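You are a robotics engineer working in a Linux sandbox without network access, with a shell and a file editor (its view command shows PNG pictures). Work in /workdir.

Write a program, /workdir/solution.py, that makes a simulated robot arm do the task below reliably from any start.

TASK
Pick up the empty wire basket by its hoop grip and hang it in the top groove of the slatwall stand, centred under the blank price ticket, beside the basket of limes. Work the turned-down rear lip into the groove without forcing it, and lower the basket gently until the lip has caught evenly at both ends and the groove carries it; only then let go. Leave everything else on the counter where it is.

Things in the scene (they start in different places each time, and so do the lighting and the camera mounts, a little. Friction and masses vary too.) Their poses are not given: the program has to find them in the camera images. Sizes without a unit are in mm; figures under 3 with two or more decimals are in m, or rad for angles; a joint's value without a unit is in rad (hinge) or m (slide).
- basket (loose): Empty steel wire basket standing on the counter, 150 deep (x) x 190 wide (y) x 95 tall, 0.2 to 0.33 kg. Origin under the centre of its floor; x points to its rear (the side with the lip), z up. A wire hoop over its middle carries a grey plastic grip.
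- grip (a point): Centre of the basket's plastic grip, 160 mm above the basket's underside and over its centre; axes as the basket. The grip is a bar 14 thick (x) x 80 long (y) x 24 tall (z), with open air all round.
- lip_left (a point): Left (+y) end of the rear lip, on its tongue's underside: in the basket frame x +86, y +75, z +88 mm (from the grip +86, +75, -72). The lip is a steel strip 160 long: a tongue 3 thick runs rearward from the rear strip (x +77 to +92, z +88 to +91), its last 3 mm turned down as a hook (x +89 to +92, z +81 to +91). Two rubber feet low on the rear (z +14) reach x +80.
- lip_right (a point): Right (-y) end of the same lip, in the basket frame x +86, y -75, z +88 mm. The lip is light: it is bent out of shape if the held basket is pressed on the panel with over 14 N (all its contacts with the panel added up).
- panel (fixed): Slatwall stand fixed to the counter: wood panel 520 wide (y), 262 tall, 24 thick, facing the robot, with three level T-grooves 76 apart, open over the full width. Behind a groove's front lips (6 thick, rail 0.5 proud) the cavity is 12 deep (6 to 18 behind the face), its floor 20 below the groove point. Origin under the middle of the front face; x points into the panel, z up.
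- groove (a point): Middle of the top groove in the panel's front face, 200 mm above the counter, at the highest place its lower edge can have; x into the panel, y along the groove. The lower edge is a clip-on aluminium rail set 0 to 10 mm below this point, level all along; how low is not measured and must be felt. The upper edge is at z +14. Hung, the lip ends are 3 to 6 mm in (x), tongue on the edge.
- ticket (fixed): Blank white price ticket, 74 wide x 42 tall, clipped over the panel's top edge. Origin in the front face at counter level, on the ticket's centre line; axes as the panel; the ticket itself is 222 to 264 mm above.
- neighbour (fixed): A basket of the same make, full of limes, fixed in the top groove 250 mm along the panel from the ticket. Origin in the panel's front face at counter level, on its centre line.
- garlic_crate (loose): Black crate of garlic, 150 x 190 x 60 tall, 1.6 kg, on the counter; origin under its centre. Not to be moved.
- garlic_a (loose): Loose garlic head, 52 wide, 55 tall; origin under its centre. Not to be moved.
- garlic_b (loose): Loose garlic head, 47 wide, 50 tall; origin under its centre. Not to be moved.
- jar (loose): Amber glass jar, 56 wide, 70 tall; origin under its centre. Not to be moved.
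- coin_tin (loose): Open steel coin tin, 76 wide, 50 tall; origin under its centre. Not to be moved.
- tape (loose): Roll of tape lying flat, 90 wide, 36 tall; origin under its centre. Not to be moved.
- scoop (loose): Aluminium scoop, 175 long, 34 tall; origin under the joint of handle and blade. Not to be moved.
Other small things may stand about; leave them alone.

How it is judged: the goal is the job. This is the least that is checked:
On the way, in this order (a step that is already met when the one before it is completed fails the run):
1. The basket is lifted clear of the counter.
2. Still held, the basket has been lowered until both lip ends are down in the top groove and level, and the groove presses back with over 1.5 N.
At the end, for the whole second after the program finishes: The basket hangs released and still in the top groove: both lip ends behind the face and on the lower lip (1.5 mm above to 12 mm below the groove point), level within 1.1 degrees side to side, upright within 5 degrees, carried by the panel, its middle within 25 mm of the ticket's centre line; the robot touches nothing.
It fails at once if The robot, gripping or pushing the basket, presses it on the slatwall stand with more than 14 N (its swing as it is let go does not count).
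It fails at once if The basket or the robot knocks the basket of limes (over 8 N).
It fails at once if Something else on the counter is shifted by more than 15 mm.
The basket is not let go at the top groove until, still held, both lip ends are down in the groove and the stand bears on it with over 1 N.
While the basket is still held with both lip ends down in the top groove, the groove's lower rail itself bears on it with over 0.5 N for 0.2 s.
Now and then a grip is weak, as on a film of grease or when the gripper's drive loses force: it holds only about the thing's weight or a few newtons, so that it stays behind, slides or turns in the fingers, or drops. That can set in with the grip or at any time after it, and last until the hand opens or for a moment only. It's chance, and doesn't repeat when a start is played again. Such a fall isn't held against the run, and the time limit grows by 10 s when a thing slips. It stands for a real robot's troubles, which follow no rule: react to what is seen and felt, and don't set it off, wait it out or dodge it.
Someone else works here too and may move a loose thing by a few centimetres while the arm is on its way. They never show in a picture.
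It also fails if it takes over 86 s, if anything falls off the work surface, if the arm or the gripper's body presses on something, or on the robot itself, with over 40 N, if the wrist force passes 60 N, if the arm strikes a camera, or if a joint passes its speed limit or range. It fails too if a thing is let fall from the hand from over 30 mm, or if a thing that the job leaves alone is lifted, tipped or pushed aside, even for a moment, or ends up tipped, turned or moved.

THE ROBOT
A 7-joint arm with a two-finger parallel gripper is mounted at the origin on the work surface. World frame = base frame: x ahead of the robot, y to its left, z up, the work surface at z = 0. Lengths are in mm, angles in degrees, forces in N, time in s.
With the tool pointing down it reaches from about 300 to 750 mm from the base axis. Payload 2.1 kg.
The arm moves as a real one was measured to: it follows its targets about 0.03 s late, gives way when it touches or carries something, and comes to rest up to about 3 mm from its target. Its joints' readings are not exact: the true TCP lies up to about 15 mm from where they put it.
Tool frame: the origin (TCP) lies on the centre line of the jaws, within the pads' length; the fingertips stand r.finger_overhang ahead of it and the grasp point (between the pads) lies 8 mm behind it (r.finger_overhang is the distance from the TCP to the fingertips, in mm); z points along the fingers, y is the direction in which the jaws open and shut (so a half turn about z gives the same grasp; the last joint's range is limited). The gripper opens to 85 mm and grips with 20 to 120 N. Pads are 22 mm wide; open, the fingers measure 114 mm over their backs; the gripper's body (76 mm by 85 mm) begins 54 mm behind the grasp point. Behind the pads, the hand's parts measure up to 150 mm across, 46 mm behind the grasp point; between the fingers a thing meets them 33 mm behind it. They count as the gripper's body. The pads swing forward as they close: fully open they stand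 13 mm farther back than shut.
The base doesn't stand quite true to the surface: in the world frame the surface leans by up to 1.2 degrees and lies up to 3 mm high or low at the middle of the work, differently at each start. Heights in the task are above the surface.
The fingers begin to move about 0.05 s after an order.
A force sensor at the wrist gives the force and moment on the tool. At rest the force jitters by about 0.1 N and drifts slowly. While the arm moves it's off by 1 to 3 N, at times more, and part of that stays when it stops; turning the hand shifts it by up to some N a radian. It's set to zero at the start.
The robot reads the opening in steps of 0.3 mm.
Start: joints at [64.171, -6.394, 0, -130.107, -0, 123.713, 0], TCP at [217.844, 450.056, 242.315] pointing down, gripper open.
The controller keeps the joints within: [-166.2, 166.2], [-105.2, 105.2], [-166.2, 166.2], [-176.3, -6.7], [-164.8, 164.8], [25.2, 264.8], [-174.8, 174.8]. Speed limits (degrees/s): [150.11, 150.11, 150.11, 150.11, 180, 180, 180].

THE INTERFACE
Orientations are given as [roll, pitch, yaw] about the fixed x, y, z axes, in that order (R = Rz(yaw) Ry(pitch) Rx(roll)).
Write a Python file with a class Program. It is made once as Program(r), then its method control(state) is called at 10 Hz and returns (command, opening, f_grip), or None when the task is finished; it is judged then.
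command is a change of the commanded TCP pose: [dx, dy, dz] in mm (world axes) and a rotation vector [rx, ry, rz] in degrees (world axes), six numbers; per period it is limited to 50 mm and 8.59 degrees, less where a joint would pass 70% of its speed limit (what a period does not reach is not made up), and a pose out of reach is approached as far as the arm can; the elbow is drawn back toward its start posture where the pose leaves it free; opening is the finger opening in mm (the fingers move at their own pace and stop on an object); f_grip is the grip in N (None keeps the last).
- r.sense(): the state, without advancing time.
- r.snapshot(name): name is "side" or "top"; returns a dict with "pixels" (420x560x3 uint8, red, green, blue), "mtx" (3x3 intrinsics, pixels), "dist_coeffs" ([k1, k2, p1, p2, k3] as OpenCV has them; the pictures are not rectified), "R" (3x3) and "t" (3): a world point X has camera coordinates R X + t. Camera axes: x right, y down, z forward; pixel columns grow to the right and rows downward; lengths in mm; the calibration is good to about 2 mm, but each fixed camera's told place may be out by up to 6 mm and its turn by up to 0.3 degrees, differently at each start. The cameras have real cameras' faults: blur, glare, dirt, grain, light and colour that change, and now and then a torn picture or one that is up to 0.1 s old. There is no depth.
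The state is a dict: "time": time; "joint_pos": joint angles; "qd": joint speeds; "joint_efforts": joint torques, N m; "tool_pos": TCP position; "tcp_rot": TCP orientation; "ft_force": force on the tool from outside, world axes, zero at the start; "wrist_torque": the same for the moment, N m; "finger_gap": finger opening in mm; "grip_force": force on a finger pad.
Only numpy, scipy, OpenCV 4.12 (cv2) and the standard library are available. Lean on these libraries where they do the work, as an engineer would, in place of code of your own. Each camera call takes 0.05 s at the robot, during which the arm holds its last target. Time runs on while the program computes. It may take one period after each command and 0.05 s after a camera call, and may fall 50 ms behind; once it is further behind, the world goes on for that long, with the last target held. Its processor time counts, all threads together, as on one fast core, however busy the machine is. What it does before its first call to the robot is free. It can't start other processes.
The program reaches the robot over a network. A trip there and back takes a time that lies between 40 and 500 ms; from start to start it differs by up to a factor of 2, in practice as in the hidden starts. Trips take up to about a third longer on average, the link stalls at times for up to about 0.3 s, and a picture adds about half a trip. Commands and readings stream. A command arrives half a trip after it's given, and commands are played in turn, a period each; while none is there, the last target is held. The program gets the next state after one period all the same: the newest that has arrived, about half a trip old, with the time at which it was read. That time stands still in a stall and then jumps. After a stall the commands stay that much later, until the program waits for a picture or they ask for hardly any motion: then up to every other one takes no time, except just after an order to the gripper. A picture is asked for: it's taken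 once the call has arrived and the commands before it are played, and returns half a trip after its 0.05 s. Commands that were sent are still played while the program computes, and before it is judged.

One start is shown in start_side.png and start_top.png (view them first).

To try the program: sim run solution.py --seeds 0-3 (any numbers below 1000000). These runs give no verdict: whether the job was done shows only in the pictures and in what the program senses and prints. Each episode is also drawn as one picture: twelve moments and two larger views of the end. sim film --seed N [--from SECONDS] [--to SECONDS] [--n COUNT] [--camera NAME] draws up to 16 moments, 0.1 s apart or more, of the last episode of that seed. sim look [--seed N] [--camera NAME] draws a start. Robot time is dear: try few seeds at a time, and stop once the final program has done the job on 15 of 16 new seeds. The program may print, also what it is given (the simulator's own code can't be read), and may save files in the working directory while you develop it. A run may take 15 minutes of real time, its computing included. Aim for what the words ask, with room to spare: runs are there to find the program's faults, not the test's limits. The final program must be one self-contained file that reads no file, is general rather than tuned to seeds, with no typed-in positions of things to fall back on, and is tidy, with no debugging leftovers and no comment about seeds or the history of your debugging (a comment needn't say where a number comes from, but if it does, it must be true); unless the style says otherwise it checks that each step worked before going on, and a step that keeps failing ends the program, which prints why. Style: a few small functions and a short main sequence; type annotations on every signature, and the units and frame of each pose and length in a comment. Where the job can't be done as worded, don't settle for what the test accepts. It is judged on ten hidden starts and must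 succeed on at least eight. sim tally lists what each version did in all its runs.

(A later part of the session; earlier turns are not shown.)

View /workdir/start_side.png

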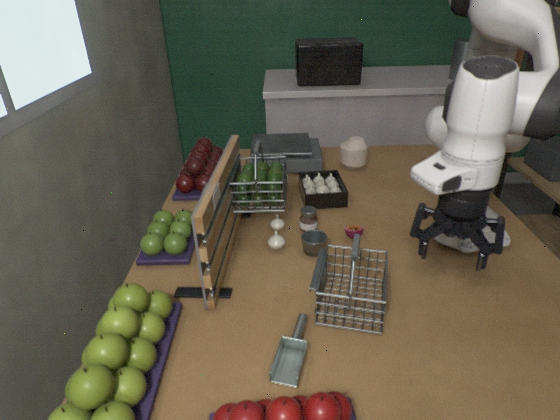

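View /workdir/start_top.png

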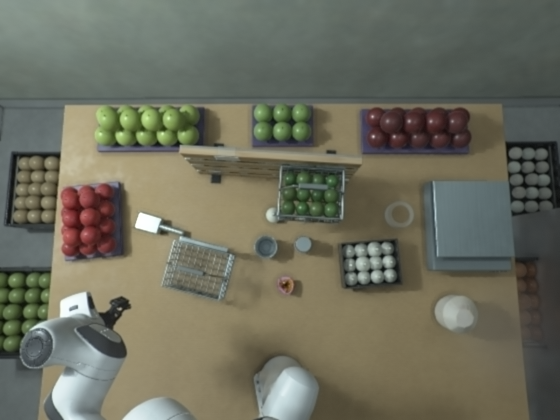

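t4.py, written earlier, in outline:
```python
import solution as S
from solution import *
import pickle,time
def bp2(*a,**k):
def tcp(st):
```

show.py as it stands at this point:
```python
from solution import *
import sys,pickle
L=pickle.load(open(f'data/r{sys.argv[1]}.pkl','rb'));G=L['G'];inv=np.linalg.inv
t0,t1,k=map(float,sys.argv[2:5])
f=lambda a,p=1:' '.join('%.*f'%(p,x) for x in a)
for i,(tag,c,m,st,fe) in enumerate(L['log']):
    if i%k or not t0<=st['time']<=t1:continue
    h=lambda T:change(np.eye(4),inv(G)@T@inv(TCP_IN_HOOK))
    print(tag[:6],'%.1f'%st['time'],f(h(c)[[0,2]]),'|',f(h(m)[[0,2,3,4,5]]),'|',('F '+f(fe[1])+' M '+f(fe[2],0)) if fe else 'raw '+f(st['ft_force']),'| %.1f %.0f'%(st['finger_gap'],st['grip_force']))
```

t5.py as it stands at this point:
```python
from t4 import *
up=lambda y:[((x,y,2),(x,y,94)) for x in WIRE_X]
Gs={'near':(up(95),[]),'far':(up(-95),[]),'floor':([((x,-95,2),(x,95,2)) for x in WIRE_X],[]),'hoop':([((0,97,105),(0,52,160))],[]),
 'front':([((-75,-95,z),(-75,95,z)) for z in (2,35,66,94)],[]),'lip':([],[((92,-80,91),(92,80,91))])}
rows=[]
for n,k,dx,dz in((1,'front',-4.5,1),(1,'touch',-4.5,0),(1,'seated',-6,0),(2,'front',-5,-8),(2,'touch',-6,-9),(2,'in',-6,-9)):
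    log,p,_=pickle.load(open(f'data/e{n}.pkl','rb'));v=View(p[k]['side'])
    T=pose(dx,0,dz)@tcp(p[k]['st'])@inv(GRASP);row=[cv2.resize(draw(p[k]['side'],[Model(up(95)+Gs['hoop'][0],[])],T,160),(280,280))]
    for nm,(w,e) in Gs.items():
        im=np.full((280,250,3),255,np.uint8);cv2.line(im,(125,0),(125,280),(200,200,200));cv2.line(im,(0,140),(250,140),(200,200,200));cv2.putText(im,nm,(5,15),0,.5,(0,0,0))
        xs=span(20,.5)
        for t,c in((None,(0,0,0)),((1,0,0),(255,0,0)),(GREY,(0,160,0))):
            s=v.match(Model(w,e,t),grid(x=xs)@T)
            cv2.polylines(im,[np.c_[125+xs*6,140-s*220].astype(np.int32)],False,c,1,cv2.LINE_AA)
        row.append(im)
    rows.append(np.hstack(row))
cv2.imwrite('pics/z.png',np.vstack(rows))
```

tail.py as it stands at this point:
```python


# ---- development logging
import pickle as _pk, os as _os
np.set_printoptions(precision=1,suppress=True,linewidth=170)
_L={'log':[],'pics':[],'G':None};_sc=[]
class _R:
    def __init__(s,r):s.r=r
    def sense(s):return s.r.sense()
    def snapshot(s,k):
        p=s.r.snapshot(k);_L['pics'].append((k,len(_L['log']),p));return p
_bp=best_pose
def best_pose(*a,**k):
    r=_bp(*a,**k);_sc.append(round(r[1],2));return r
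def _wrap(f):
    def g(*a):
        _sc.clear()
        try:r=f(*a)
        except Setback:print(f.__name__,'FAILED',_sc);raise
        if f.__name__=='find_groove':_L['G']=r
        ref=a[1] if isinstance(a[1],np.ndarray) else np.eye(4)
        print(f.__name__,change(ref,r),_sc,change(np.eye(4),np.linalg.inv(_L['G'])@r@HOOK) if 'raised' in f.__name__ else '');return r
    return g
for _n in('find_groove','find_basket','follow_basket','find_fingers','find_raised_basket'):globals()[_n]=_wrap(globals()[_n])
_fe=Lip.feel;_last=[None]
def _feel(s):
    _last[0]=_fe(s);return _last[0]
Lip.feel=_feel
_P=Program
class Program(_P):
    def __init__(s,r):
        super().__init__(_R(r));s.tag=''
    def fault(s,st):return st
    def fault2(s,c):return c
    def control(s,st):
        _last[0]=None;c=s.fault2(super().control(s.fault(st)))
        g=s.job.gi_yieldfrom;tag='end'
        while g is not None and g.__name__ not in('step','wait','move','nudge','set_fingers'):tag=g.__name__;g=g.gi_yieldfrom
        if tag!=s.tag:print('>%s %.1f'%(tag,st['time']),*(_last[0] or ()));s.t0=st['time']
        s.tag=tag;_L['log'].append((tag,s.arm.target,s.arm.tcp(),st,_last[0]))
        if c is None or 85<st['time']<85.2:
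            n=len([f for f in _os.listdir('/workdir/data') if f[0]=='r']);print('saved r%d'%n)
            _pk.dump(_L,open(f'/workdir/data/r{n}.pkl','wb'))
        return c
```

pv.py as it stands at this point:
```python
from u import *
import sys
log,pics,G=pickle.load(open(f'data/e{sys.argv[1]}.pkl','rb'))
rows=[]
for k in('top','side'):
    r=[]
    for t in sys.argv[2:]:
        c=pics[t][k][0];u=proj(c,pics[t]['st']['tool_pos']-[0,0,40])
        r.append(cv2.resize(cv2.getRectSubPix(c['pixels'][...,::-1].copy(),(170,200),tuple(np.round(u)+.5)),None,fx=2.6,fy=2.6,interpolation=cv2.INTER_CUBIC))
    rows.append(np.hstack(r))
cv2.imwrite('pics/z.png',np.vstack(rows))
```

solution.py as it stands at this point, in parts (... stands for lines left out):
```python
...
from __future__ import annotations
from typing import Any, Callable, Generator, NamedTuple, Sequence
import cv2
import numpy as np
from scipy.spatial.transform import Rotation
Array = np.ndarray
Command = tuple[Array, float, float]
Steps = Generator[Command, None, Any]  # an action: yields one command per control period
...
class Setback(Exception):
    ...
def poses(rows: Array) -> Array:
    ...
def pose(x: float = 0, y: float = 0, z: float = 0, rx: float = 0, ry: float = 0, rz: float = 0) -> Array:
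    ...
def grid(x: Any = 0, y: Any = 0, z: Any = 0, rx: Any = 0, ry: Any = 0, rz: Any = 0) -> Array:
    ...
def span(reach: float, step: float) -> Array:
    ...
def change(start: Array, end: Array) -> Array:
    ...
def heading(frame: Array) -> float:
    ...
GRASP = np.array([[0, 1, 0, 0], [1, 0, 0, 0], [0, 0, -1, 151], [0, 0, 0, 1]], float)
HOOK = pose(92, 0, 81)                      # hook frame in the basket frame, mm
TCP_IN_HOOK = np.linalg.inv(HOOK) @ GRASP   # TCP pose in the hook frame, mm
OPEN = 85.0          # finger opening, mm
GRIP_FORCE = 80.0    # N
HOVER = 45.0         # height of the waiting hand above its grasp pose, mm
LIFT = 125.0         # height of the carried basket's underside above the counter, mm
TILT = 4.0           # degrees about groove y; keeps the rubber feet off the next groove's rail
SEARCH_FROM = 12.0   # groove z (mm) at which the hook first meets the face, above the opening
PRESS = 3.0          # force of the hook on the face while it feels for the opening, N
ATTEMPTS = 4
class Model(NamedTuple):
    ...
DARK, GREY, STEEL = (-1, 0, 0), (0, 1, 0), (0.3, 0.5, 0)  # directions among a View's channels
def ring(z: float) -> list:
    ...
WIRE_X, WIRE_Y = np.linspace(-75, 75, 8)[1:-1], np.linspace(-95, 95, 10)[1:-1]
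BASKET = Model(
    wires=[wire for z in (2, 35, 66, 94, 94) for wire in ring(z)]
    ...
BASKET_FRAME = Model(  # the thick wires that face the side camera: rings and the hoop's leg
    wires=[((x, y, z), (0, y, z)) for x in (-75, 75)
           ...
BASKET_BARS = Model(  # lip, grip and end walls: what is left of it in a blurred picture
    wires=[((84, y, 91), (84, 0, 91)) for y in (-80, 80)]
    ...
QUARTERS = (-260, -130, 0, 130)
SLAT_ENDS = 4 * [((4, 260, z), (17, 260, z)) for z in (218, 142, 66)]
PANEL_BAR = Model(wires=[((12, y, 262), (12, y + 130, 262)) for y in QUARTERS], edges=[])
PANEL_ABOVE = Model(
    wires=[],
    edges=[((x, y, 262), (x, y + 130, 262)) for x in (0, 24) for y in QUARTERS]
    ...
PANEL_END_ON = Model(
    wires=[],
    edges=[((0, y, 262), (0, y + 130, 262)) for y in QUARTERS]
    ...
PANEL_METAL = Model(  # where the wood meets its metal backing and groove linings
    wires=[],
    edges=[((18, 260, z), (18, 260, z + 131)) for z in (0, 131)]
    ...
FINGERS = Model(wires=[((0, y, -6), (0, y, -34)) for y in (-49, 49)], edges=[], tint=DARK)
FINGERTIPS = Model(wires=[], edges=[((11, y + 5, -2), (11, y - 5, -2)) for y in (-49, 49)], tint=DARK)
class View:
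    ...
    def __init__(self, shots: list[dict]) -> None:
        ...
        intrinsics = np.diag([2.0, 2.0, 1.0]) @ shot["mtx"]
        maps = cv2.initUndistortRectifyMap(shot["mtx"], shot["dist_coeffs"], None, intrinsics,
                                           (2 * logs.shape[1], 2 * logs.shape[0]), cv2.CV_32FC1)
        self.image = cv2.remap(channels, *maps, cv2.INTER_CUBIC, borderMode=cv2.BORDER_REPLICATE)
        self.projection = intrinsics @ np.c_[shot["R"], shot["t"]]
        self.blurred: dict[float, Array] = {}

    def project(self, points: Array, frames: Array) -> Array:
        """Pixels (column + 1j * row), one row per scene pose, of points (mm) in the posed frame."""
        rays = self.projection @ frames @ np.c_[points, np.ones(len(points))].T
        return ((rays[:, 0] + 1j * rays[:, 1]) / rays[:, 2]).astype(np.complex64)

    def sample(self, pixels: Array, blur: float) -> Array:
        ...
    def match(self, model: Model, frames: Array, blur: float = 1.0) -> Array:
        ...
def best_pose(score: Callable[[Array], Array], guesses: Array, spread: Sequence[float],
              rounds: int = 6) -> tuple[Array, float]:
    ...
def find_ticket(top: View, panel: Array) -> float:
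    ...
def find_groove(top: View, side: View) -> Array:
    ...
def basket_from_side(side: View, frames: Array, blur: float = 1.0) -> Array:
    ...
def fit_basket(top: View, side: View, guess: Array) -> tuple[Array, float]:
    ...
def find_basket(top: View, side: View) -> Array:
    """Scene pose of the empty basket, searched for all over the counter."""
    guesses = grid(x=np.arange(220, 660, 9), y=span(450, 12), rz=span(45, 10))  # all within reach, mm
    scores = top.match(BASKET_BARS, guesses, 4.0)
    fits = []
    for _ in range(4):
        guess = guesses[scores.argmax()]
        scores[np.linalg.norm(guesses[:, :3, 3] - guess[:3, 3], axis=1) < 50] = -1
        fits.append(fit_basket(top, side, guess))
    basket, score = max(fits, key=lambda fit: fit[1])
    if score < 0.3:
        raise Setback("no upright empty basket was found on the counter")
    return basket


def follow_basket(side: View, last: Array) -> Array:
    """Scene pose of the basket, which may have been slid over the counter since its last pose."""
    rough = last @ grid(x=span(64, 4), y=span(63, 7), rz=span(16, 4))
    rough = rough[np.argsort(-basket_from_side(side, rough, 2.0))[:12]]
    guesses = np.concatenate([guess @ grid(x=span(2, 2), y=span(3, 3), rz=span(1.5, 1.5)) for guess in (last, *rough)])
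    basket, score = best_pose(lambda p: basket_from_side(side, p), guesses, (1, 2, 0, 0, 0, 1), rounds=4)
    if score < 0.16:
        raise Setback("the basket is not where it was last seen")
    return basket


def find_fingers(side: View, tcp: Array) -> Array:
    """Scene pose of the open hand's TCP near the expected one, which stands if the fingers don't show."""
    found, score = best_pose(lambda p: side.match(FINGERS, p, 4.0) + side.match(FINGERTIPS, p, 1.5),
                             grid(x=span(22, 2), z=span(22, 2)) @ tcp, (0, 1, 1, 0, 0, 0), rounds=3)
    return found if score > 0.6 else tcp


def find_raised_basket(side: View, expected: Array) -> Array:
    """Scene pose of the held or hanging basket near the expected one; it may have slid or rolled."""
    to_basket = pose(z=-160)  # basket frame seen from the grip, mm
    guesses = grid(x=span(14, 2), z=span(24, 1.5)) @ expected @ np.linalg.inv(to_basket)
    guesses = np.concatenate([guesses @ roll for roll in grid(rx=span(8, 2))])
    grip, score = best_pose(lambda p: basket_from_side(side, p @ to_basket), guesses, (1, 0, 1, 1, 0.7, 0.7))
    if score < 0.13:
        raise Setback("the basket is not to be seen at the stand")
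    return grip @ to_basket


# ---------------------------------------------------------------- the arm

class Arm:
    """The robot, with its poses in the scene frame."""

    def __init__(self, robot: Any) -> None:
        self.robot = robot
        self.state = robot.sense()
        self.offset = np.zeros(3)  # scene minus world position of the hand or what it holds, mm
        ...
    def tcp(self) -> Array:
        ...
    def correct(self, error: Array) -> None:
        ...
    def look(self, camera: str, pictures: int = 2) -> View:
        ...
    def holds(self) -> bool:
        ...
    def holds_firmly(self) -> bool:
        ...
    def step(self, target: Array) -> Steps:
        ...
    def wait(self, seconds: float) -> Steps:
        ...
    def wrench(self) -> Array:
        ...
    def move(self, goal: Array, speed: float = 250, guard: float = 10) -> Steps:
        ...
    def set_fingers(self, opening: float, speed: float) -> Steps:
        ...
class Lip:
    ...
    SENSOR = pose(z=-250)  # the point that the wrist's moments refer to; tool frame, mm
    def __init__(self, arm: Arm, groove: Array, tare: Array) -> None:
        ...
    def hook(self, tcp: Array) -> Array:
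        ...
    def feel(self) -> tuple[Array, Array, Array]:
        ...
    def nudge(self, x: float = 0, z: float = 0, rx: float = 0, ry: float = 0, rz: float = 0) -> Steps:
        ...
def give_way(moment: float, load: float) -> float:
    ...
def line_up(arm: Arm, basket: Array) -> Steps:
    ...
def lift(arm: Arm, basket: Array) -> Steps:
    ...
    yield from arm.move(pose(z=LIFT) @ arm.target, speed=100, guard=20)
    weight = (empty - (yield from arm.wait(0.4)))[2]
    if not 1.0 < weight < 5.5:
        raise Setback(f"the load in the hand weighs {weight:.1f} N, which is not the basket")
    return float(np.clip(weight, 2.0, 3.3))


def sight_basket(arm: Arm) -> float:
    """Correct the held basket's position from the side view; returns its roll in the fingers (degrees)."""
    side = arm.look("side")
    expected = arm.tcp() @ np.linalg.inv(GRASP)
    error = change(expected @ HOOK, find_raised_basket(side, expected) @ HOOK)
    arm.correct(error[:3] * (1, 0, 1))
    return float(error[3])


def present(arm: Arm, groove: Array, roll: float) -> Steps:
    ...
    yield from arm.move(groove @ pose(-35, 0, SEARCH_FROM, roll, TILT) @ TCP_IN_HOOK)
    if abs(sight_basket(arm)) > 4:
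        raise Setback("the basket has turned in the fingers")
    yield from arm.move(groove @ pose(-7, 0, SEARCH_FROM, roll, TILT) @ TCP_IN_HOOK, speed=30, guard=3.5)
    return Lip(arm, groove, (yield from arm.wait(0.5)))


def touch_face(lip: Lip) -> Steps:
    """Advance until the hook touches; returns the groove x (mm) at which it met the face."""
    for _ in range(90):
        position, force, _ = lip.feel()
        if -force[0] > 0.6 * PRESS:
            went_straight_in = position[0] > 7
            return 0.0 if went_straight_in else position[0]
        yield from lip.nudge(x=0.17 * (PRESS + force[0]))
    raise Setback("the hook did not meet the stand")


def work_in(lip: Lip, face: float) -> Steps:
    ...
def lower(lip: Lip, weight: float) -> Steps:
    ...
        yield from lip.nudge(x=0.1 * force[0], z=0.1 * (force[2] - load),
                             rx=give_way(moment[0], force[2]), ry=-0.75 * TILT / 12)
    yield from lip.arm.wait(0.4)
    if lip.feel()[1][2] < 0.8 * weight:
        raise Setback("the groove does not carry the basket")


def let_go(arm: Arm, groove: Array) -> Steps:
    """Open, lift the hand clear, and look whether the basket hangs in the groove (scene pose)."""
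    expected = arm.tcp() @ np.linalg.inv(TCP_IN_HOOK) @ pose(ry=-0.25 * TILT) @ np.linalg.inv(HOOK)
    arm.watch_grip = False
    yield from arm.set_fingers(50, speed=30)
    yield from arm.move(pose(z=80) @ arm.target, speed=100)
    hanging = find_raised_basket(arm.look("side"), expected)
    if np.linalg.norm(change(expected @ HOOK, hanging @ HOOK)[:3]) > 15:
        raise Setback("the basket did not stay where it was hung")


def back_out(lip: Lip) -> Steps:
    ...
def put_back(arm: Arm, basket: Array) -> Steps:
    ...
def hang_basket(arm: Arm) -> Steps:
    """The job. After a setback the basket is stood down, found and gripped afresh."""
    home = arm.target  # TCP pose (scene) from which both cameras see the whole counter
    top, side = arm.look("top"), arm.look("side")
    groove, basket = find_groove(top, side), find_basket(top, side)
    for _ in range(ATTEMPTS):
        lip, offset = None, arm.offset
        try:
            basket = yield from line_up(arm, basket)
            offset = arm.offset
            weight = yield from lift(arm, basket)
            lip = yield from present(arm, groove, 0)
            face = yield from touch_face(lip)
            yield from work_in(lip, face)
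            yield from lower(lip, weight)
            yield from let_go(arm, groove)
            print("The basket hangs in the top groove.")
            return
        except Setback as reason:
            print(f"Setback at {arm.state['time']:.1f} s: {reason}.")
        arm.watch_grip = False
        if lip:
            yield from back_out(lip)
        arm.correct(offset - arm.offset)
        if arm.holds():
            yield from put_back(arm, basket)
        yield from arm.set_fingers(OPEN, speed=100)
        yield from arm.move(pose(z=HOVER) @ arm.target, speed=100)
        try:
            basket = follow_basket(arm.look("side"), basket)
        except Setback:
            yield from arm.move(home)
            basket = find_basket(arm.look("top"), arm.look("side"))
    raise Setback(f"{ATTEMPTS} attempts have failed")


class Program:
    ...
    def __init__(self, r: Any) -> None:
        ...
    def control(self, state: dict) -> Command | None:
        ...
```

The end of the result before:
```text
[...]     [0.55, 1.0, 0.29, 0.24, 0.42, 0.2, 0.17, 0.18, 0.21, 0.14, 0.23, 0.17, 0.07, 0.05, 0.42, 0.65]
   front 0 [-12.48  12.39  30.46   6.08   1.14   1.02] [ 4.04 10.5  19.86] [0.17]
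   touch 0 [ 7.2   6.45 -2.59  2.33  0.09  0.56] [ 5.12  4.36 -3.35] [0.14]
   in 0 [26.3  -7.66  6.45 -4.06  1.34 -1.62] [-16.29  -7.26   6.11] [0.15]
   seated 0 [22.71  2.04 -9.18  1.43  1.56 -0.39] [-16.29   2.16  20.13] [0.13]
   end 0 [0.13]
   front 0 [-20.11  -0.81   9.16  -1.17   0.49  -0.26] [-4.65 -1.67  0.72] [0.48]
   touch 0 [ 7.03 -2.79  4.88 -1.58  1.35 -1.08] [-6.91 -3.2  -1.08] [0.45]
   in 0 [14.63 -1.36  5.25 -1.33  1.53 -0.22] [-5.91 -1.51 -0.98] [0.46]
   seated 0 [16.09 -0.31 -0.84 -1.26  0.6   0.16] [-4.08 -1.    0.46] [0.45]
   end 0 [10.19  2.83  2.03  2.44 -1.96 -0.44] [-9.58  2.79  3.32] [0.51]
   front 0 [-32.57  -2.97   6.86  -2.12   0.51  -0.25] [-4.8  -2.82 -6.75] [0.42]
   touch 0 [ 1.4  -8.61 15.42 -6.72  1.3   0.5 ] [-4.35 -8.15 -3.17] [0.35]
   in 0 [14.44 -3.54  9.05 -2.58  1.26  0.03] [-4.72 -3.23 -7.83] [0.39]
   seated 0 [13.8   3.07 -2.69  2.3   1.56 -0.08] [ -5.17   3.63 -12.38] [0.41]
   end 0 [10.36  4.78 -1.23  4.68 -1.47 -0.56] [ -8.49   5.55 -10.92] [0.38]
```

```bash
cd /workdir; cat > t6.py <<'E'
from t4 import *
for n in(0,1,2):
    log,p,_=pickle.load(open(f'data/e{n}.pkl','rb'));side=View(p['start']['side'])
    for k in('front','touch','in','seated','end')[:5 if n else 2]:
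        T=tcp(p[k if k!='end' else 'seated']['st'])@inv(GRASP)
        for diff in(0,1):
            v=View(p[k]['side'])
            if diff:v.image=v.image-side.image
            g=grid(x=span(12,1.5),z=span(24,1))@T@pose(z=160)
            print(n,k,diff,np.array([basket_from_side(v,g@r@pose(z=-160)).max()*100 for r in grid(rx=span(8,1))]).astype(int))
E
python3 t6.py
```

```text
0 front 0 [ 9  9  9  9 10  9 10 11 11 10 10 10 10 12 12 11 10]
0 front 1 [4 4 4 4 4 4 4 4 4 4 4 4 4 4 4 4 3]
0 touch 0 [11 12 12 12 12 12 11 11 12 13 12 12 11 11 10 10 10]
0 touch 1 [5 4 4 3 3 3 3 3 3 3 3 3 3 3 3 3 3]
1 front 0 [30 29 31 33 33 36 43 44 41 39 38 32 32 30 30 24 25]
1 front 1 [29 29 31 31 30 34 43 45 43 40 37 33 32 29 32 25 26]
1 touch 0 [27 28 31 32 32 34 40 40 35 33 31 29 27 26 27 21 23]
1 touch 1 [26 28 28 31 30 34 41 43 40 37 35 32 30 27 29 23 23]
1 in 0 [24 27 30 31 34 33 36 35 34 33 34 30 27 27 25 21 22]
1 in 1 [24 25 27 28 28 31 35 37 35 34 33 28 27 26 26 20 21]
1 seated 0 [26 28 28 29 31 33 41 42 38 34 33 31 30 24 27 25 23]
1 seated 1 [28 27 27 29 32 33 40 43 40 37 36 32 28 27 26 23 24]
1 end 0 [20 20 25 23 22 21 25 29 28 30 32 36 31 28 28 30 29]
1 end 1 [18 19 22 21 22 24 26 29 29 31 32 33 29 27 31 33 30]
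2 front 0 [28 28 32 32 33 37 39 36 38 38 37 37 33 30 29 29 30]
2 front 1 [27 28 29 30 33 35 36 34 36 36 37 32 31 29 30 29 26]
2 touch 0 [30 31 32 30 30 31 31 28 27 29 31 28 26 26 25 23 22]
2 touch 1 [29 32 32 32 33 33 33 31 32 33 36 31 27 26 27 26 25]
2 in 0 [33 33 34 32 34 34 34 32 35 33 34 31 30 29 28 26 27]
2 in 1 [31 33 34 32 32 34 35 33 35 36 34 30 30 27 28 26 27]
2 seated 0 [31 34 34 32 30 32 32 31 30 32 36 34 30 26 29 27 25]
2 seated 1 [31 32 32 31 31 33 34 32 33 35 34 32 30 27 28 26 24]
2 end 0 [26 25 26 27 27 29 31 30 31 32 33 32 31 32 33 32 28]
2 end 1 [24 24 24 26 28 29 30 29 32 33 31 31 33 35 31 32 29]
```

```bash
cd /workdir; python3 - <<'E'
s=open('solution.py').read()
def rep(a,b):
    global s
    assert a in s,a
    s=s.replace(a,b)
rep("    def project(",'''    def without(self, background: View) -> View:
        """Keep only what has changed since an earlier view from the same camera."""
        self.image, self.blurred = self.image - background.image, {}
        return self

    def project(''')
a=s.index("def find_raised_basket");b=s.index("# ---------------------------------------------------------------- the arm")
s=s[:a]+'''def find_raised_basket(side: View, expected: Array) -> Array:
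    """Scene pose of the held or hanging basket near the expected one; it may have slid or rolled."""
    def score(frames: Array) -> Array:
        roll = np.degrees(np.abs(frames[:, 2, 1] - expected[2, 1]))
        return basket_from_side(side, frames) - 0.012 * roll

    guesses = grid(x=span(16, 2), z=span(27, 1.5)) @ expected
    guesses = np.concatenate([guesses @ roll for roll in grid(rx=span(7.5, 1.5))])
    basket, best = best_pose(score, guesses, (1, 0, 1, 0.7, 0.6, 0.4))
    if best < 0.14:
        raise Setback("the basket is not to be seen at the stand")
    return basket


'''+s[b:]
a=s.index("def sight_basket");b=s.index("def touch_face")
s=s[:a]+'''def present(arm: Arm, groove: Array, background: View) -> Steps:
    """Carry the basket to just short of the face above the groove (scene pose); returns its Lip."""
    yield from arm.move(groove @ pose(-35, 0, SEARCH_FROM, ry=TILT) @ TCP_IN_HOOK)
    side = arm.look("side").without(background)
    expected = arm.tcp() @ np.linalg.inv(GRASP)
    error = change(expected @ HOOK, find_raised_basket(side, expected) @ HOOK)
    if abs(error[3]) > 5:
        raise Setback("the basket has turned in the fingers")
    arm.correct(error[:3] * (1, 0, 1))
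    yield from arm.move(groove @ pose(-7, 0, SEARCH_FROM, ry=TILT) @ TCP_IN_HOOK, speed=30, guard=3.5)
    return Lip(arm, groove, (yield from arm.wait(0.5)))


'''+s[b:]
rep("present(arm, groove, 0)","present(arm, groove, side)")
rep("def let_go(arm: Arm, groove: Array)","def let_go(arm: Arm, background: View)")
rep("let_go(arm, groove)","let_go(arm, side)")
rep('find_raised_basket(arm.look("side"), expected)','find_raised_basket(arm.look("side").without(background), expected)')
rep("if score < 0.3:\n        raise Setback(\"no up","if score < 0.42:\n        raise Setback(\"no up")
rep("if score < 0.16:","if score < 0.24:")
open('solution.py','w').write(s)
E
cat solution.py tail.py > dev.py; sim run dev.py --seeds 0-1; python3 show.py 0 19 60 4
```

```text
seed 0: ran (38.88 s, 1.67 s of it while the program computed)
  peaks (forces smoothed over 0.04 s; joint_speed as a share of its limit): {'wrist_N': 4.14, 'joint_speed': 0.32}
  printed:
    find_groove [707.9 106.7 200.3   0.    0.   -6.6] [0.53, 1.0] 
    find_basket [343.  304.1  10.6   0.    0.   12.4] [0.29, 0.24, 0.46, 0.2, 0.14, 0.18, 0.14, 0.14, 0.16, 0.14, 0.06, 0.04] 
    >line_up 0.0
    follow_basket [ 0.1 -0.1  0.   0.   0.   0. ] [0.47] 
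    find_fingers [ 1.5 -0.1 -0.9  0.   0.   0. ] [1.26] 
    follow_basket [0.1 0.1 0.  0.  0.  0.1] [0.47] 
    >lift 5.9
    >present 12.4
    find_raised_basket [-6.8  0.1 -4.8 -1.4  0.6  0.4] [0.46] [-40.5   2.9   4.2  -1.4   4.4   0.3]
    >touch_face 18.4 [-6.5  0.9 10. ] [ 0. -0.  0.] [ 4.2 13.   7.4]
    >work_in 23.5 [16.4  0.5  9.5] [-1.8 -0.3  0.2] [ -4.6  32.8 135.2]
    >lower 24.0 [16.7  0.6  9.5] [-2.5 -0.3  0.1] [ -7.4  77.2 104.4]
    >let_go 33.2 [15.1  0.9 -9.4] [-0.7 -0.3  6. ] [ 33.1 420.3 -23.3]
    find_raised_basket [ -2.1  -0.2 -10.9   1.4  -1.6  -0. ] [0.48] [ 11.   -1.8 -18.    1.1  -1.5   0.2]
    The basket hangs in the top groove.
    >end 36.7
    saved r1
seed 1: ran (18.97 s, 1.27 s of it while the program computed)
  peaks (forces smoothed over 0.04 s; joint_speed as a share of its limit): {'wrist_N': 19.37, 'joint_speed': 0.2}
  printed:
    find_groove [677.9 169.1 201.2   0.    0.    6.2] [0.6, 1.11] 
    find_basket [ 358.4 -294.6    7.4    0.     0.   -12. ] [0.26, 0.19, 0.43, 0.22, 0.11, 0.18, 0.13, 0.07, 0.05, 0.12, 0.14, 0.33] 
    >line_up 0.0
    follow_basket [-0.2 -0.4  0.   0.   0.   0. ] [0.41] 
    find_fingers [-3.3 -0.1  1.3  0.   0.   0. ] [1.28] 
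    follow_basket [ 0.1  0.5  0.   0.   0.  -0.1] [0.4] 
    >lift 9.0
    >present 15.4
    Setback at 17.2 s: the hand bumped into something.
    >put_back 17.2
    Giving up: the hand bumped into something.
    >end 17.5
    saved r0
seed 0 drawn, picture: /workdir/pics/film_13_0.png
seed 1 drawn, picture: /workdir/pics/film_13_1.png
2 run
```

```bash
cd /workdir; python3 show.py 1 9 40 4; python3 show.py 0 15 20 2
```

View /workdir/pics/film_13_1.png

View /workdir/pics/film_13_0.png

```text
lift 9.3 -298.2 -108.7 | -296.5 -106.8 0.0 -0.3 19.0 | raw -1.5 0.1 1.0 | 12.9 78
lift 9.7 -298.2 -105.5 | -296.5 -106.8 0.0 -0.3 19.0 | raw -1.4 0.0 0.6 | 12.9 78
lift 10.1 -298.2 -83.9 | -297.3 -104.3 -0.1 -0.1 18.9 | raw -1.6 0.2 -4.1 | 12.9 78
lift 10.5 -298.2 -50.6 | -297.0 -77.4 0.0 -0.2 18.9 | raw -1.2 0.2 -3.4 | 12.9 78
lift 10.9 -298.2 -16.1 | -296.9 -42.6 0.0 -0.2 18.9 | raw -1.5 -0.1 -3.1 | 12.9 78
lift 11.3 -298.2 9.4 | -296.8 -10.0 0.0 -0.2 18.9 | raw -2.1 -0.1 -3.0 | 12.9 78
lift 11.7 -298.2 16.3 | -296.9 11.6 -0.0 -0.2 18.9 | raw -1.5 -0.3 -2.7 | 12.9 78
lift 12.1 -298.2 16.3 | -297.0 14.4 -0.1 -0.1 18.9 | raw -1.3 -0.1 -3.3 | 12.9 78
presen 12.5 -291.3 16.2 | -297.0 14.4 -0.1 -0.1 18.9 | raw -1.4 0.0 -3.3 | 12.9 78
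presen 12.9 -245.2 15.4 | -283.2 14.8 0.1 0.0 17.7 | raw -2.5 0.4 -2.9 | 12.9 78
presen 13.3 -174.7 14.3 | -226.5 13.4 0.2 0.9 13.5 | raw -2.0 0.3 -3.6 | 12.9 78
presen 13.7 -102.2 13.1 | -152.3 12.1 -0.0 1.9 8.3 | raw -0.9 0.3 -3.0 | 12.9 78
presen 14.1 -49.3 12.2 | -84.6 10.7 -0.1 2.9 3.4 | raw -0.6 0.5 -2.3 | 12.9 78
presen 14.5 -35.0 12.0 | -39.6 10.0 -0.1 3.7 0.2 | raw -0.5 -0.0 -2.7 | 12.9 78
presen 15.6 -40.0 6.7 | -40.2 4.2 0.1 3.9 -0.0 | raw -1.0 -0.0 -3.0 | 12.9 78
presen 16.1 -33.6 7.7 | -38.6 5.3 0.2 3.9 -0.0 | raw -1.2 0.1 -2.9 | 12.9 78
presen 16.4 -24.0 9.3 | -31.8 6.1 0.2 3.9 -0.1 | raw -1.4 -0.1 -3.0 | 12.9 78
presen 16.8 -14.3 10.8 | -22.3 7.8 0.2 3.8 -0.2 | raw -0.6 0.2 -2.8 | 12.9 78
presen 17.3 -8.0 11.8 | -12.6 9.2 0.1 3.9 -0.2 | raw -1.0 -0.0 -3.1 | 12.9 78
presen 17.7 -7.0 12.0 | -7.0 10.1 0.1 3.9 -0.1 | raw -1.3 0.2 -3.4 | 12.9 78
presen 18.1 -7.0 12.0 | -6.6 10.0 0.2 3.9 -0.0 | raw -1.0 0.3 -3.2 | 12.9 78
touch_ 18.5 -6.0 12.0 | -6.5 10.0 0.2 3.9 -0.0 | F 0.0 -0.1 -0.0 M 32 18 9 | 12.9 78
touch_ 18.8 -4.0 12.0 | -5.4 10.2 0.2 3.9 -0.0 | F -0.1 -0.0 -0.1 M -12 -48 -3 | 12.9 78
touch_ 19.3 -1.8 12.0 | -3.3 10.1 0.2 3.9 -0.0 | F 0.1 -0.0 0.0 M -7 15 4 | 12.9 78
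touch_ 19.7 0.3 12.0 | -1.1 10.1 0.2 3.9 -0.0 | F 0.1 0.3 0.3 M -97 49 -26 | 12.9 78
touch_ 20.1 2.4 12.0 | 1.0 10.1 0.2 3.9 -0.0 | F 0.2 0.1 0.2 M -15 78 -14 | 12.9 78
touch_ 20.4 4.6 12.0 | 3.1 10.1 0.2 3.9 -0.0 | F 0.3 -0.1 0.1 M 30 110 6 | 12.9 78
touch_ 20.9 6.8 12.0 | 5.2 10.0 0.2 3.9 -0.0 | F 0.1 -0.2 0.2 M 54 79 18 | 12.9 78
touch_ 21.3 8.9 12.0 | 7.4 9.9 0.1 3.9 -0.0 | F 0.2 -0.1 0.1 M 1 100 13 | 12.9 78
touch_ 21.7 10.8 12.0 | 9.4 9.8 0.1 3.9 -0.0 | F 0.0 0.2 -0.6 M -104 -1 -8 | 12.9 78
touch_ 22.1 12.9 12.0 | 11.3 9.7 0.1 3.9 -0.0 | F -0.1 0.1 -0.2 M -50 8 10 | 12.9 78
touch_ 22.5 14.4 12.0 | 13.2 9.6 0.1 4.0 -0.0 | F 0.0 0.2 -0.5 M -110 47 -3 | 12.9 78
touch_ 22.9 16.5 12.0 | 15.0 9.5 0.1 4.0 -0.1 | F 0.1 0.2 -0.7 M -124 73 -3 | 12.9 78
touch_ 23.3 18.2 12.0 | 16.3 9.5 0.1 4.0 -0.1 | F -1.0 -0.2 -0.2 M -26 8 82 | 12.9 78
work_i 23.6 18.9 12.1 | 16.5 9.5 0.1 4.2 -0.1 | F -2.4 -0.7 0.3 M 90 29 191 | 12.9 78
lower 24.1 17.9 11.2 | 16.7 9.5 0.1 4.3 0.1 | F -2.7 -0.3 -0.0 M 23 23 83 | 12.9 78
lower 24.5 16.7 10.4 | 16.6 9.4 0.1 4.3 0.1 | F -2.0 -0.4 0.3 M 88 35 48 | 12.9 78
lower 24.9 14.4 8.7 | 16.5 7.5 0.1 4.2 0.2 | F -0.5 -0.1 0.0 M 24 37 50 | 12.9 78
lower 25.3 12.7 6.9 | 14.9 6.2 0.1 4.1 0.2 | F 0.2 -0.2 0.1 M 73 75 21 | 12.9 78
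lower 25.6 12.6 5.2 | 13.4 4.5 0.1 4.1 0.2 | F 0.3 -0.1 0.3 M 36 110 12 | 12.9 78
lower 26.1 12.9 3.6 | 13.3 2.9 0.1 4.1 0.2 | F 0.2 -0.1 0.6 M 21 100 11 | 12.9 78
lower 26.4 13.2 1.9 | 13.2 1.6 0.1 4.1 0.2 | F 0.1 -0.3 0.3 M 90 46 33 | 12.9 78
lower 26.9 13.5 0.2 | 13.2 0.2 0.1 4.1 0.2 | F 0.0 -0.4 0.2 M 106 3 37 | 12.9 78
lower 27.2 13.7 -1.1 | 13.4 -1.0 0.1 4.1 0.2 | F 0.4 -0.1 0.1 M 31 129 2 | 12.9 78
lower 27.6 13.8 -2.8 | 13.7 -2.7 0.1 4.1 0.2 | F 0.1 0.1 0.3 M -36 25 -14 | 12.9 78
lower 28.1 13.7 -4.5 | 13.7 -4.4 0.1 4.1 0.2 | F 0.2 -0.1 0.4 M 30 79 12 | 12.9 78
lower 28.4 13.7 -6.2 | 13.7 -5.9 0.1 4.1 0.2 | F 0.1 -0.0 0.5 M 11 52 2 | 12.9 78
lower 28.9 13.7 -7.1 | 13.7 -7.0 0.1 4.1 0.2 | F 0.5 0.2 0.2 M -44 146 -19 | 12.9 78
lower 29.3 13.7 -8.8 | 13.6 -8.3 0.1 4.1 0.2 | F 0.2 -0.1 0.3 M 26 70 10 | 12.9 78
lower 29.7 13.6 -10.1 | 14.0 -9.0 0.1 4.0 0.2 | F 0.2 -0.1 1.7 M -84 100 4 | 12.9 78
lower 30.1 13.7 -10.7 | 14.4 -9.4 0.0 3.9 0.3 | F 0.1 0.2 3.4 M -222 169 -11 | 12.9 78
lower 30.5 13.7 -11.0 | 14.3 -9.7 -0.2 3.9 0.3 | F 0.2 0.3 3.8 M -218 200 -12 | 12.9 79
lower 30.9 13.8 -11.1 | 14.3 -9.8 -0.3 3.9 0.3 | F 0.0 0.2 4.5 M -160 199 -7 | 12.9 79
lower 31.2 13.8 -11.1 | 14.3 -9.8 -0.4 3.9 0.2 | F 0.2 -0.1 4.5 M -57 242 17 | 12.9 79
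lower 31.7 13.8 -11.0 | 14.7 -9.9 -0.4 3.8 0.2 | F -0.1 -0.3 4.7 M -13 229 6 | 12.9 79
lower 32.0 13.9 -10.9 | 16.1 -9.9 -0.4 2.8 0.2 | F 0.6 -0.0 4.7 M -56 187 -40 | 12.9 79
lower 32.5 14.0 -10.8 | 16.1 -9.7 -0.4 2.0 0.2 | F 0.3 -0.1 4.7 M -38 284 -40 | 12.9 79
lower 32.9 14.1 -10.8 | 15.4 -9.4 -0.5 1.1 0.2 | raw -2.1 -0.1 2.5 | 12.9 79
let_go 33.2 14.1 -10.8 | 15.1 -9.4 -0.4 0.9 0.2 | raw -1.8 0.1 2.9 | 12.9 79
let_go 33.7 14.1 -10.8 | 13.5 -11.2 -0.5 1.1 0.3 | raw -2.0 0.4 -0.8 | 21.0 1
let_go 34.1 14.1 -10.8 | 14.3 -10.9 -0.5 1.0 0.2 | raw -0.8 0.1 0.1 | 32.5 0
let_go 34.5 14.1 -10.8 | 14.4 -10.9 -0.5 1.0 0.2 | raw -0.8 0.1 0.2 | 43.4 0
let_go 34.9 14.1 -9.7 | 14.4 -10.9 -0.5 1.0 0.2 | raw -0.7 0.3 0.3 | 50.1 0
let_go 35.2 14.1 10.0 | 15.2 -9.6 -0.5 0.9 0.2 | raw -1.0 -0.1 0.1 | 50.1 0
let_go 35.7 14.1 41.1 | 15.6 13.8 -0.4 0.8 0.2 | raw -0.5 0.2 -0.1 | 50.1 0
let_go 36.0 14.1 65.4 | 15.6 44.6 -0.4 0.8 0.2 | raw -0.6 0.4 0.3 | 50.1 0
let_go 36.5 14.1 69.2 | 15.4 67.0 -0.5 0.8 0.2 | raw -1.1 0.1 0.1 | 50.1 0
lift 15.0 -280.5 12.2 | -279.9 10.4 -0.1 -0.0 -18.3 | raw 0.3 0.3 -2.6 | 12.9 78
lift 15.2 -280.5 12.2 | -279.9 10.5 -0.1 -0.0 -18.3 | raw 0.4 0.4 -2.6 | 12.9 78
presen 15.4 -279.7 12.2 | -279.9 10.5 -0.1 -0.0 -18.3 | raw 0.4 0.3 -2.5 | 12.9 78
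presen 15.6 -274.3 12.2 | -279.8 10.5 -0.1 -0.0 -18.3 | raw -0.0 -0.1 -2.8 | 12.9 78
presen 15.8 -264.1 12.1 | -275.8 10.4 -0.0 0.1 -17.8 | raw -0.0 -0.6 -2.8 | 12.9 78
presen 16.0 -249.8 12.1 | -266.8 10.6 -0.0 0.2 -17.2 | raw 0.1 -0.2 -2.9 | 12.9 78
presen 16.2 -232.4 12.1 | -253.5 10.5 -0.0 0.4 -16.2 | raw 0.2 0.8 -2.8 | 12.9 78
presen 16.4 -212.4 12.1 | -236.7 10.5 -0.0 0.7 -14.9 | raw -0.0 0.4 -2.4 | 12.9 78
presen 16.6 -190.7 12.1 | -217.5 10.3 -0.0 1.0 -13.5 | raw 0.6 -0.3 -2.3 | 12.9 78
presen 16.8 -168.0 12.0 | -197.3 11.0 -0.1 1.2 -11.9 | raw 0.8 0.4 -3.1 | 12.9 78
presen 17.0 -145.1 12.0 | -174.8 10.8 -0.1 1.5 -10.2 | raw 0.3 0.2 -2.7 | 12.9 78
put_ba 17.2 -134.7 12.0 | -158.1 8.8 -0.1 2.7 -8.5 | raw -9.0 -3.5 -1.1 | 12.9 79
put_ba 17.4 -142.5 12.2 | -151.5 6.4 -0.6 4.6 -7.5 | raw -18.4 -3.2 1.4 | 12.9 80
```

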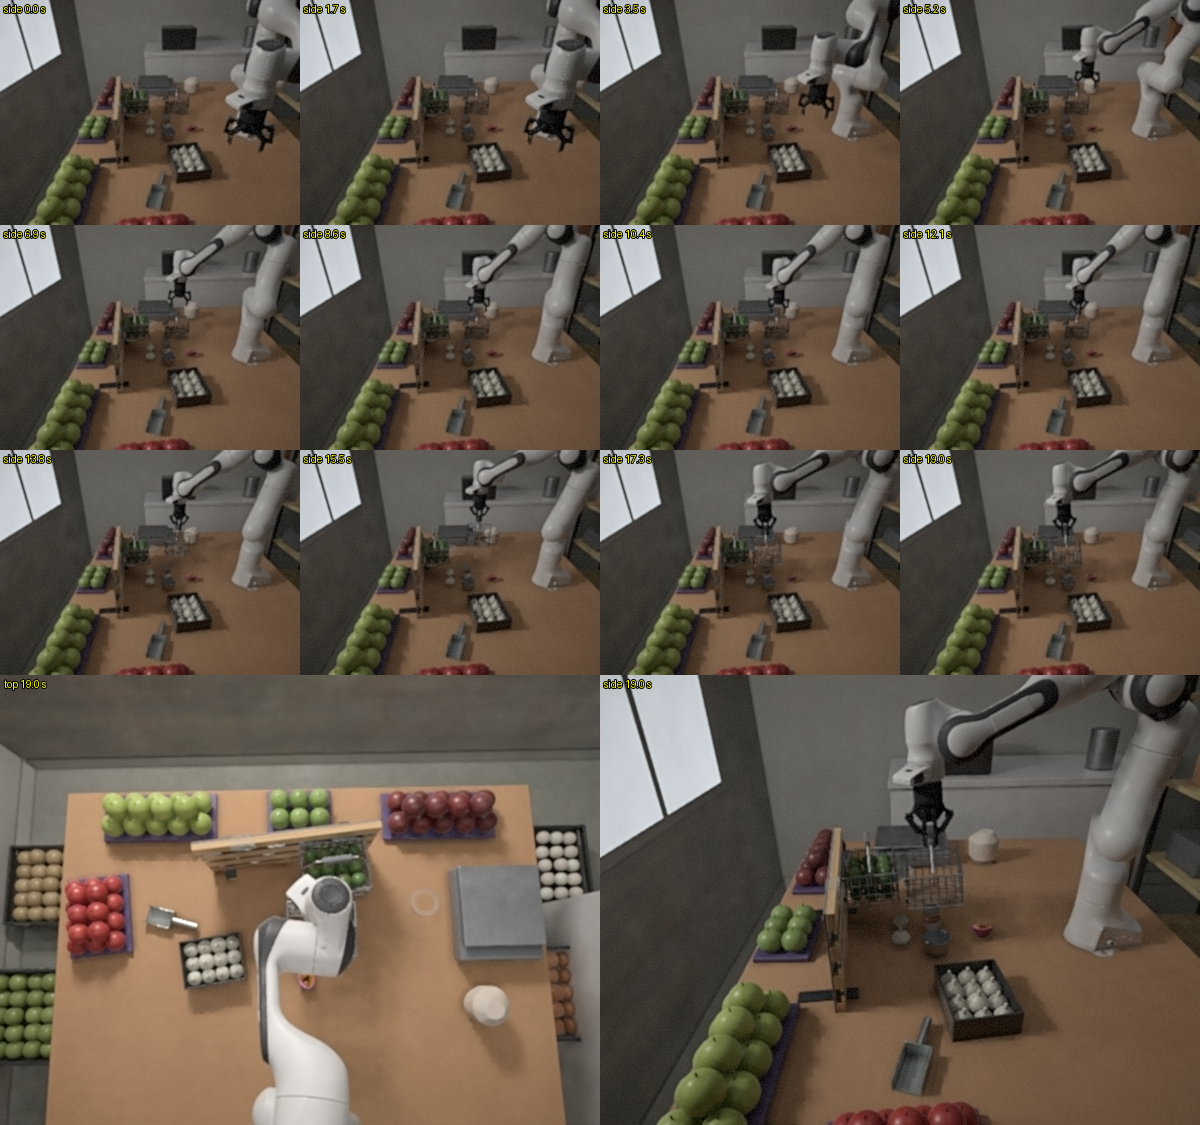

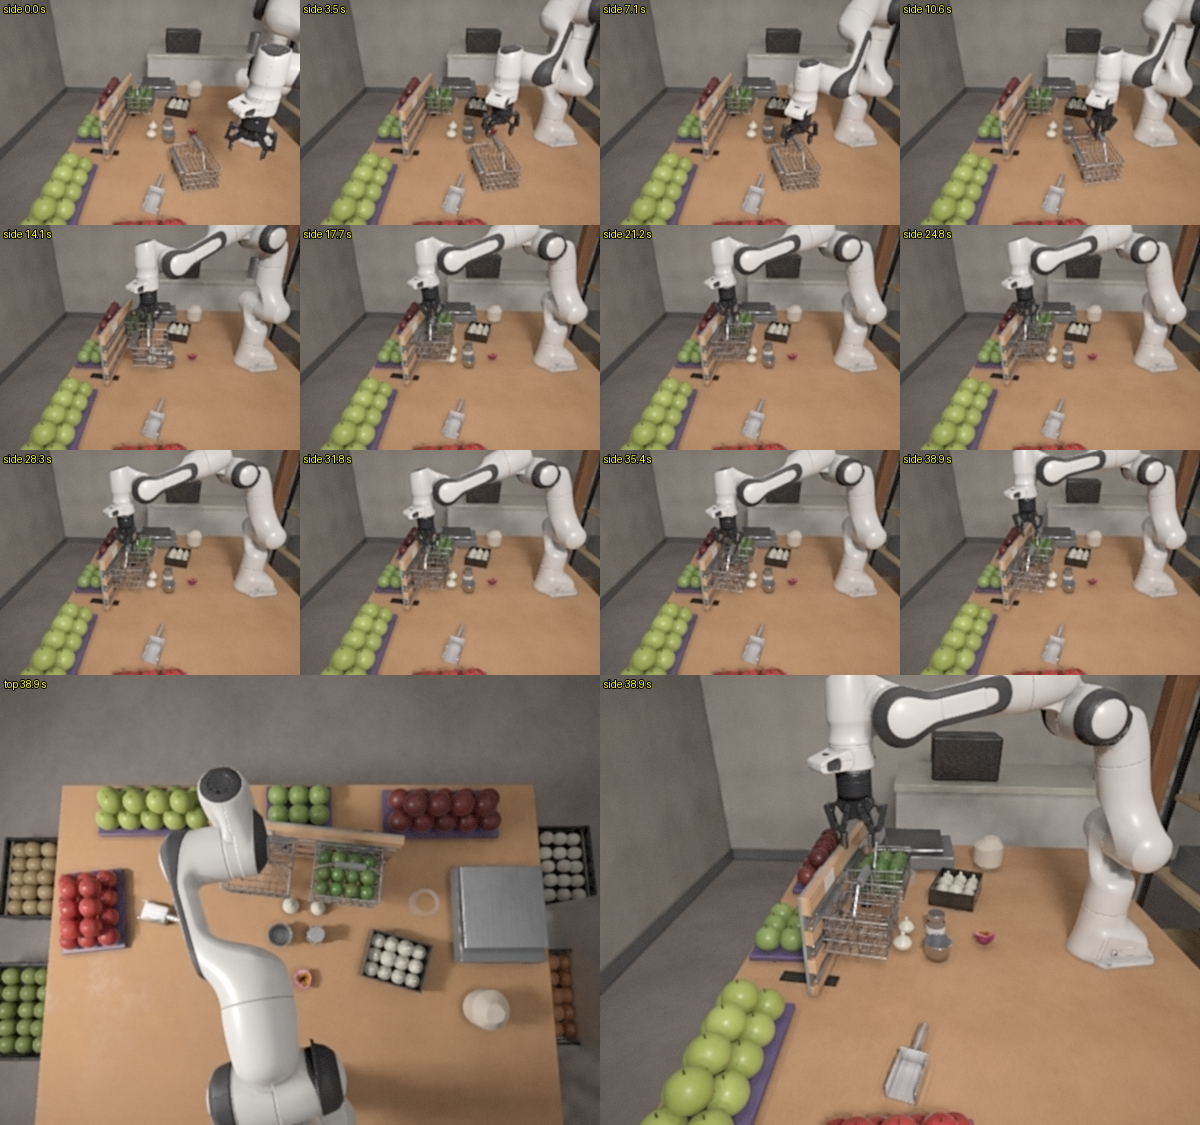

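```bash
cd /workdir; cat > t7.py <<'E'
from t4 import *
import sys
def big(shots,M,T):
    v=View(shots);s0=shots[0]
    rgb=cv2.undistort(s0['pixels'][...,::-1].copy(),s0['mtx'],s0['dist_coeffs'])
    z=v.project(np.array(M),T[None])[0]/2
    uv=np.c_[z.real,z.imag];size=120;c0=(uv.max(0)+uv.min(0))/2-size/2;s=840/size
    im=cv2.warpAffine(rgb,np.array([[s,0,-s*c0[0]],[0,s,-s*c0[1]]]),(840,840),flags=cv2.INTER_CUBIC)
    im=cv2.convertScaleAbs(im,alpha=120/im.mean())
    for a in ((uv-c0)*s).astype(int): cv2.circle(im,tuple(a),2,(0,0,255),-1)
    return im
M=[(x,y,z) for x in np.linspace(-75,75,8) for y,z in((95,2),(95,35),(95,66),(95,94),(-95,94),(-95,66))]+[(0,97,105),(0,52,160)]
def looks(n):
    L=pickle.load(open(f'data/r{n}.pkl','rb'));d={}
    for k,i,p in L['pics']:
        if k=='side':d.setdefault(i,[]).append(p)
    return L,d
if __name__=='__main__':
  L,d=looks(sys.argv[1]);bg=View(d[0]);ims=[]
  for i in list(d)[-2:]:
    j=i if L['log'][i-1][0]=='present' else [a[0] for a in L['log']].index('let_go')
    T=L['log'][j][2]@inv(GRASP);H=find_raised_basket(View(d[i]).without(bg),T);print(change(T,H),co(inv(L['G'])@H@HOOK))
    ims.append(big(d[i],M,H))
  cv2.imwrite('pics/z.png',np.hstack(ims))
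E
python3 t7.py 1
```

View /workdir/pics/z.png

```text
[-0.75  0.08 -1.64 -0.41  0.58  0.3 ] [-40.32   1.36   1.62  -0.34   4.47   0.28]
[ -3.67  -0.28 -12.77   1.33  -1.53  -0.54] [  9.6   -2.73 -19.98   1.05  -0.44  -0.33]
```

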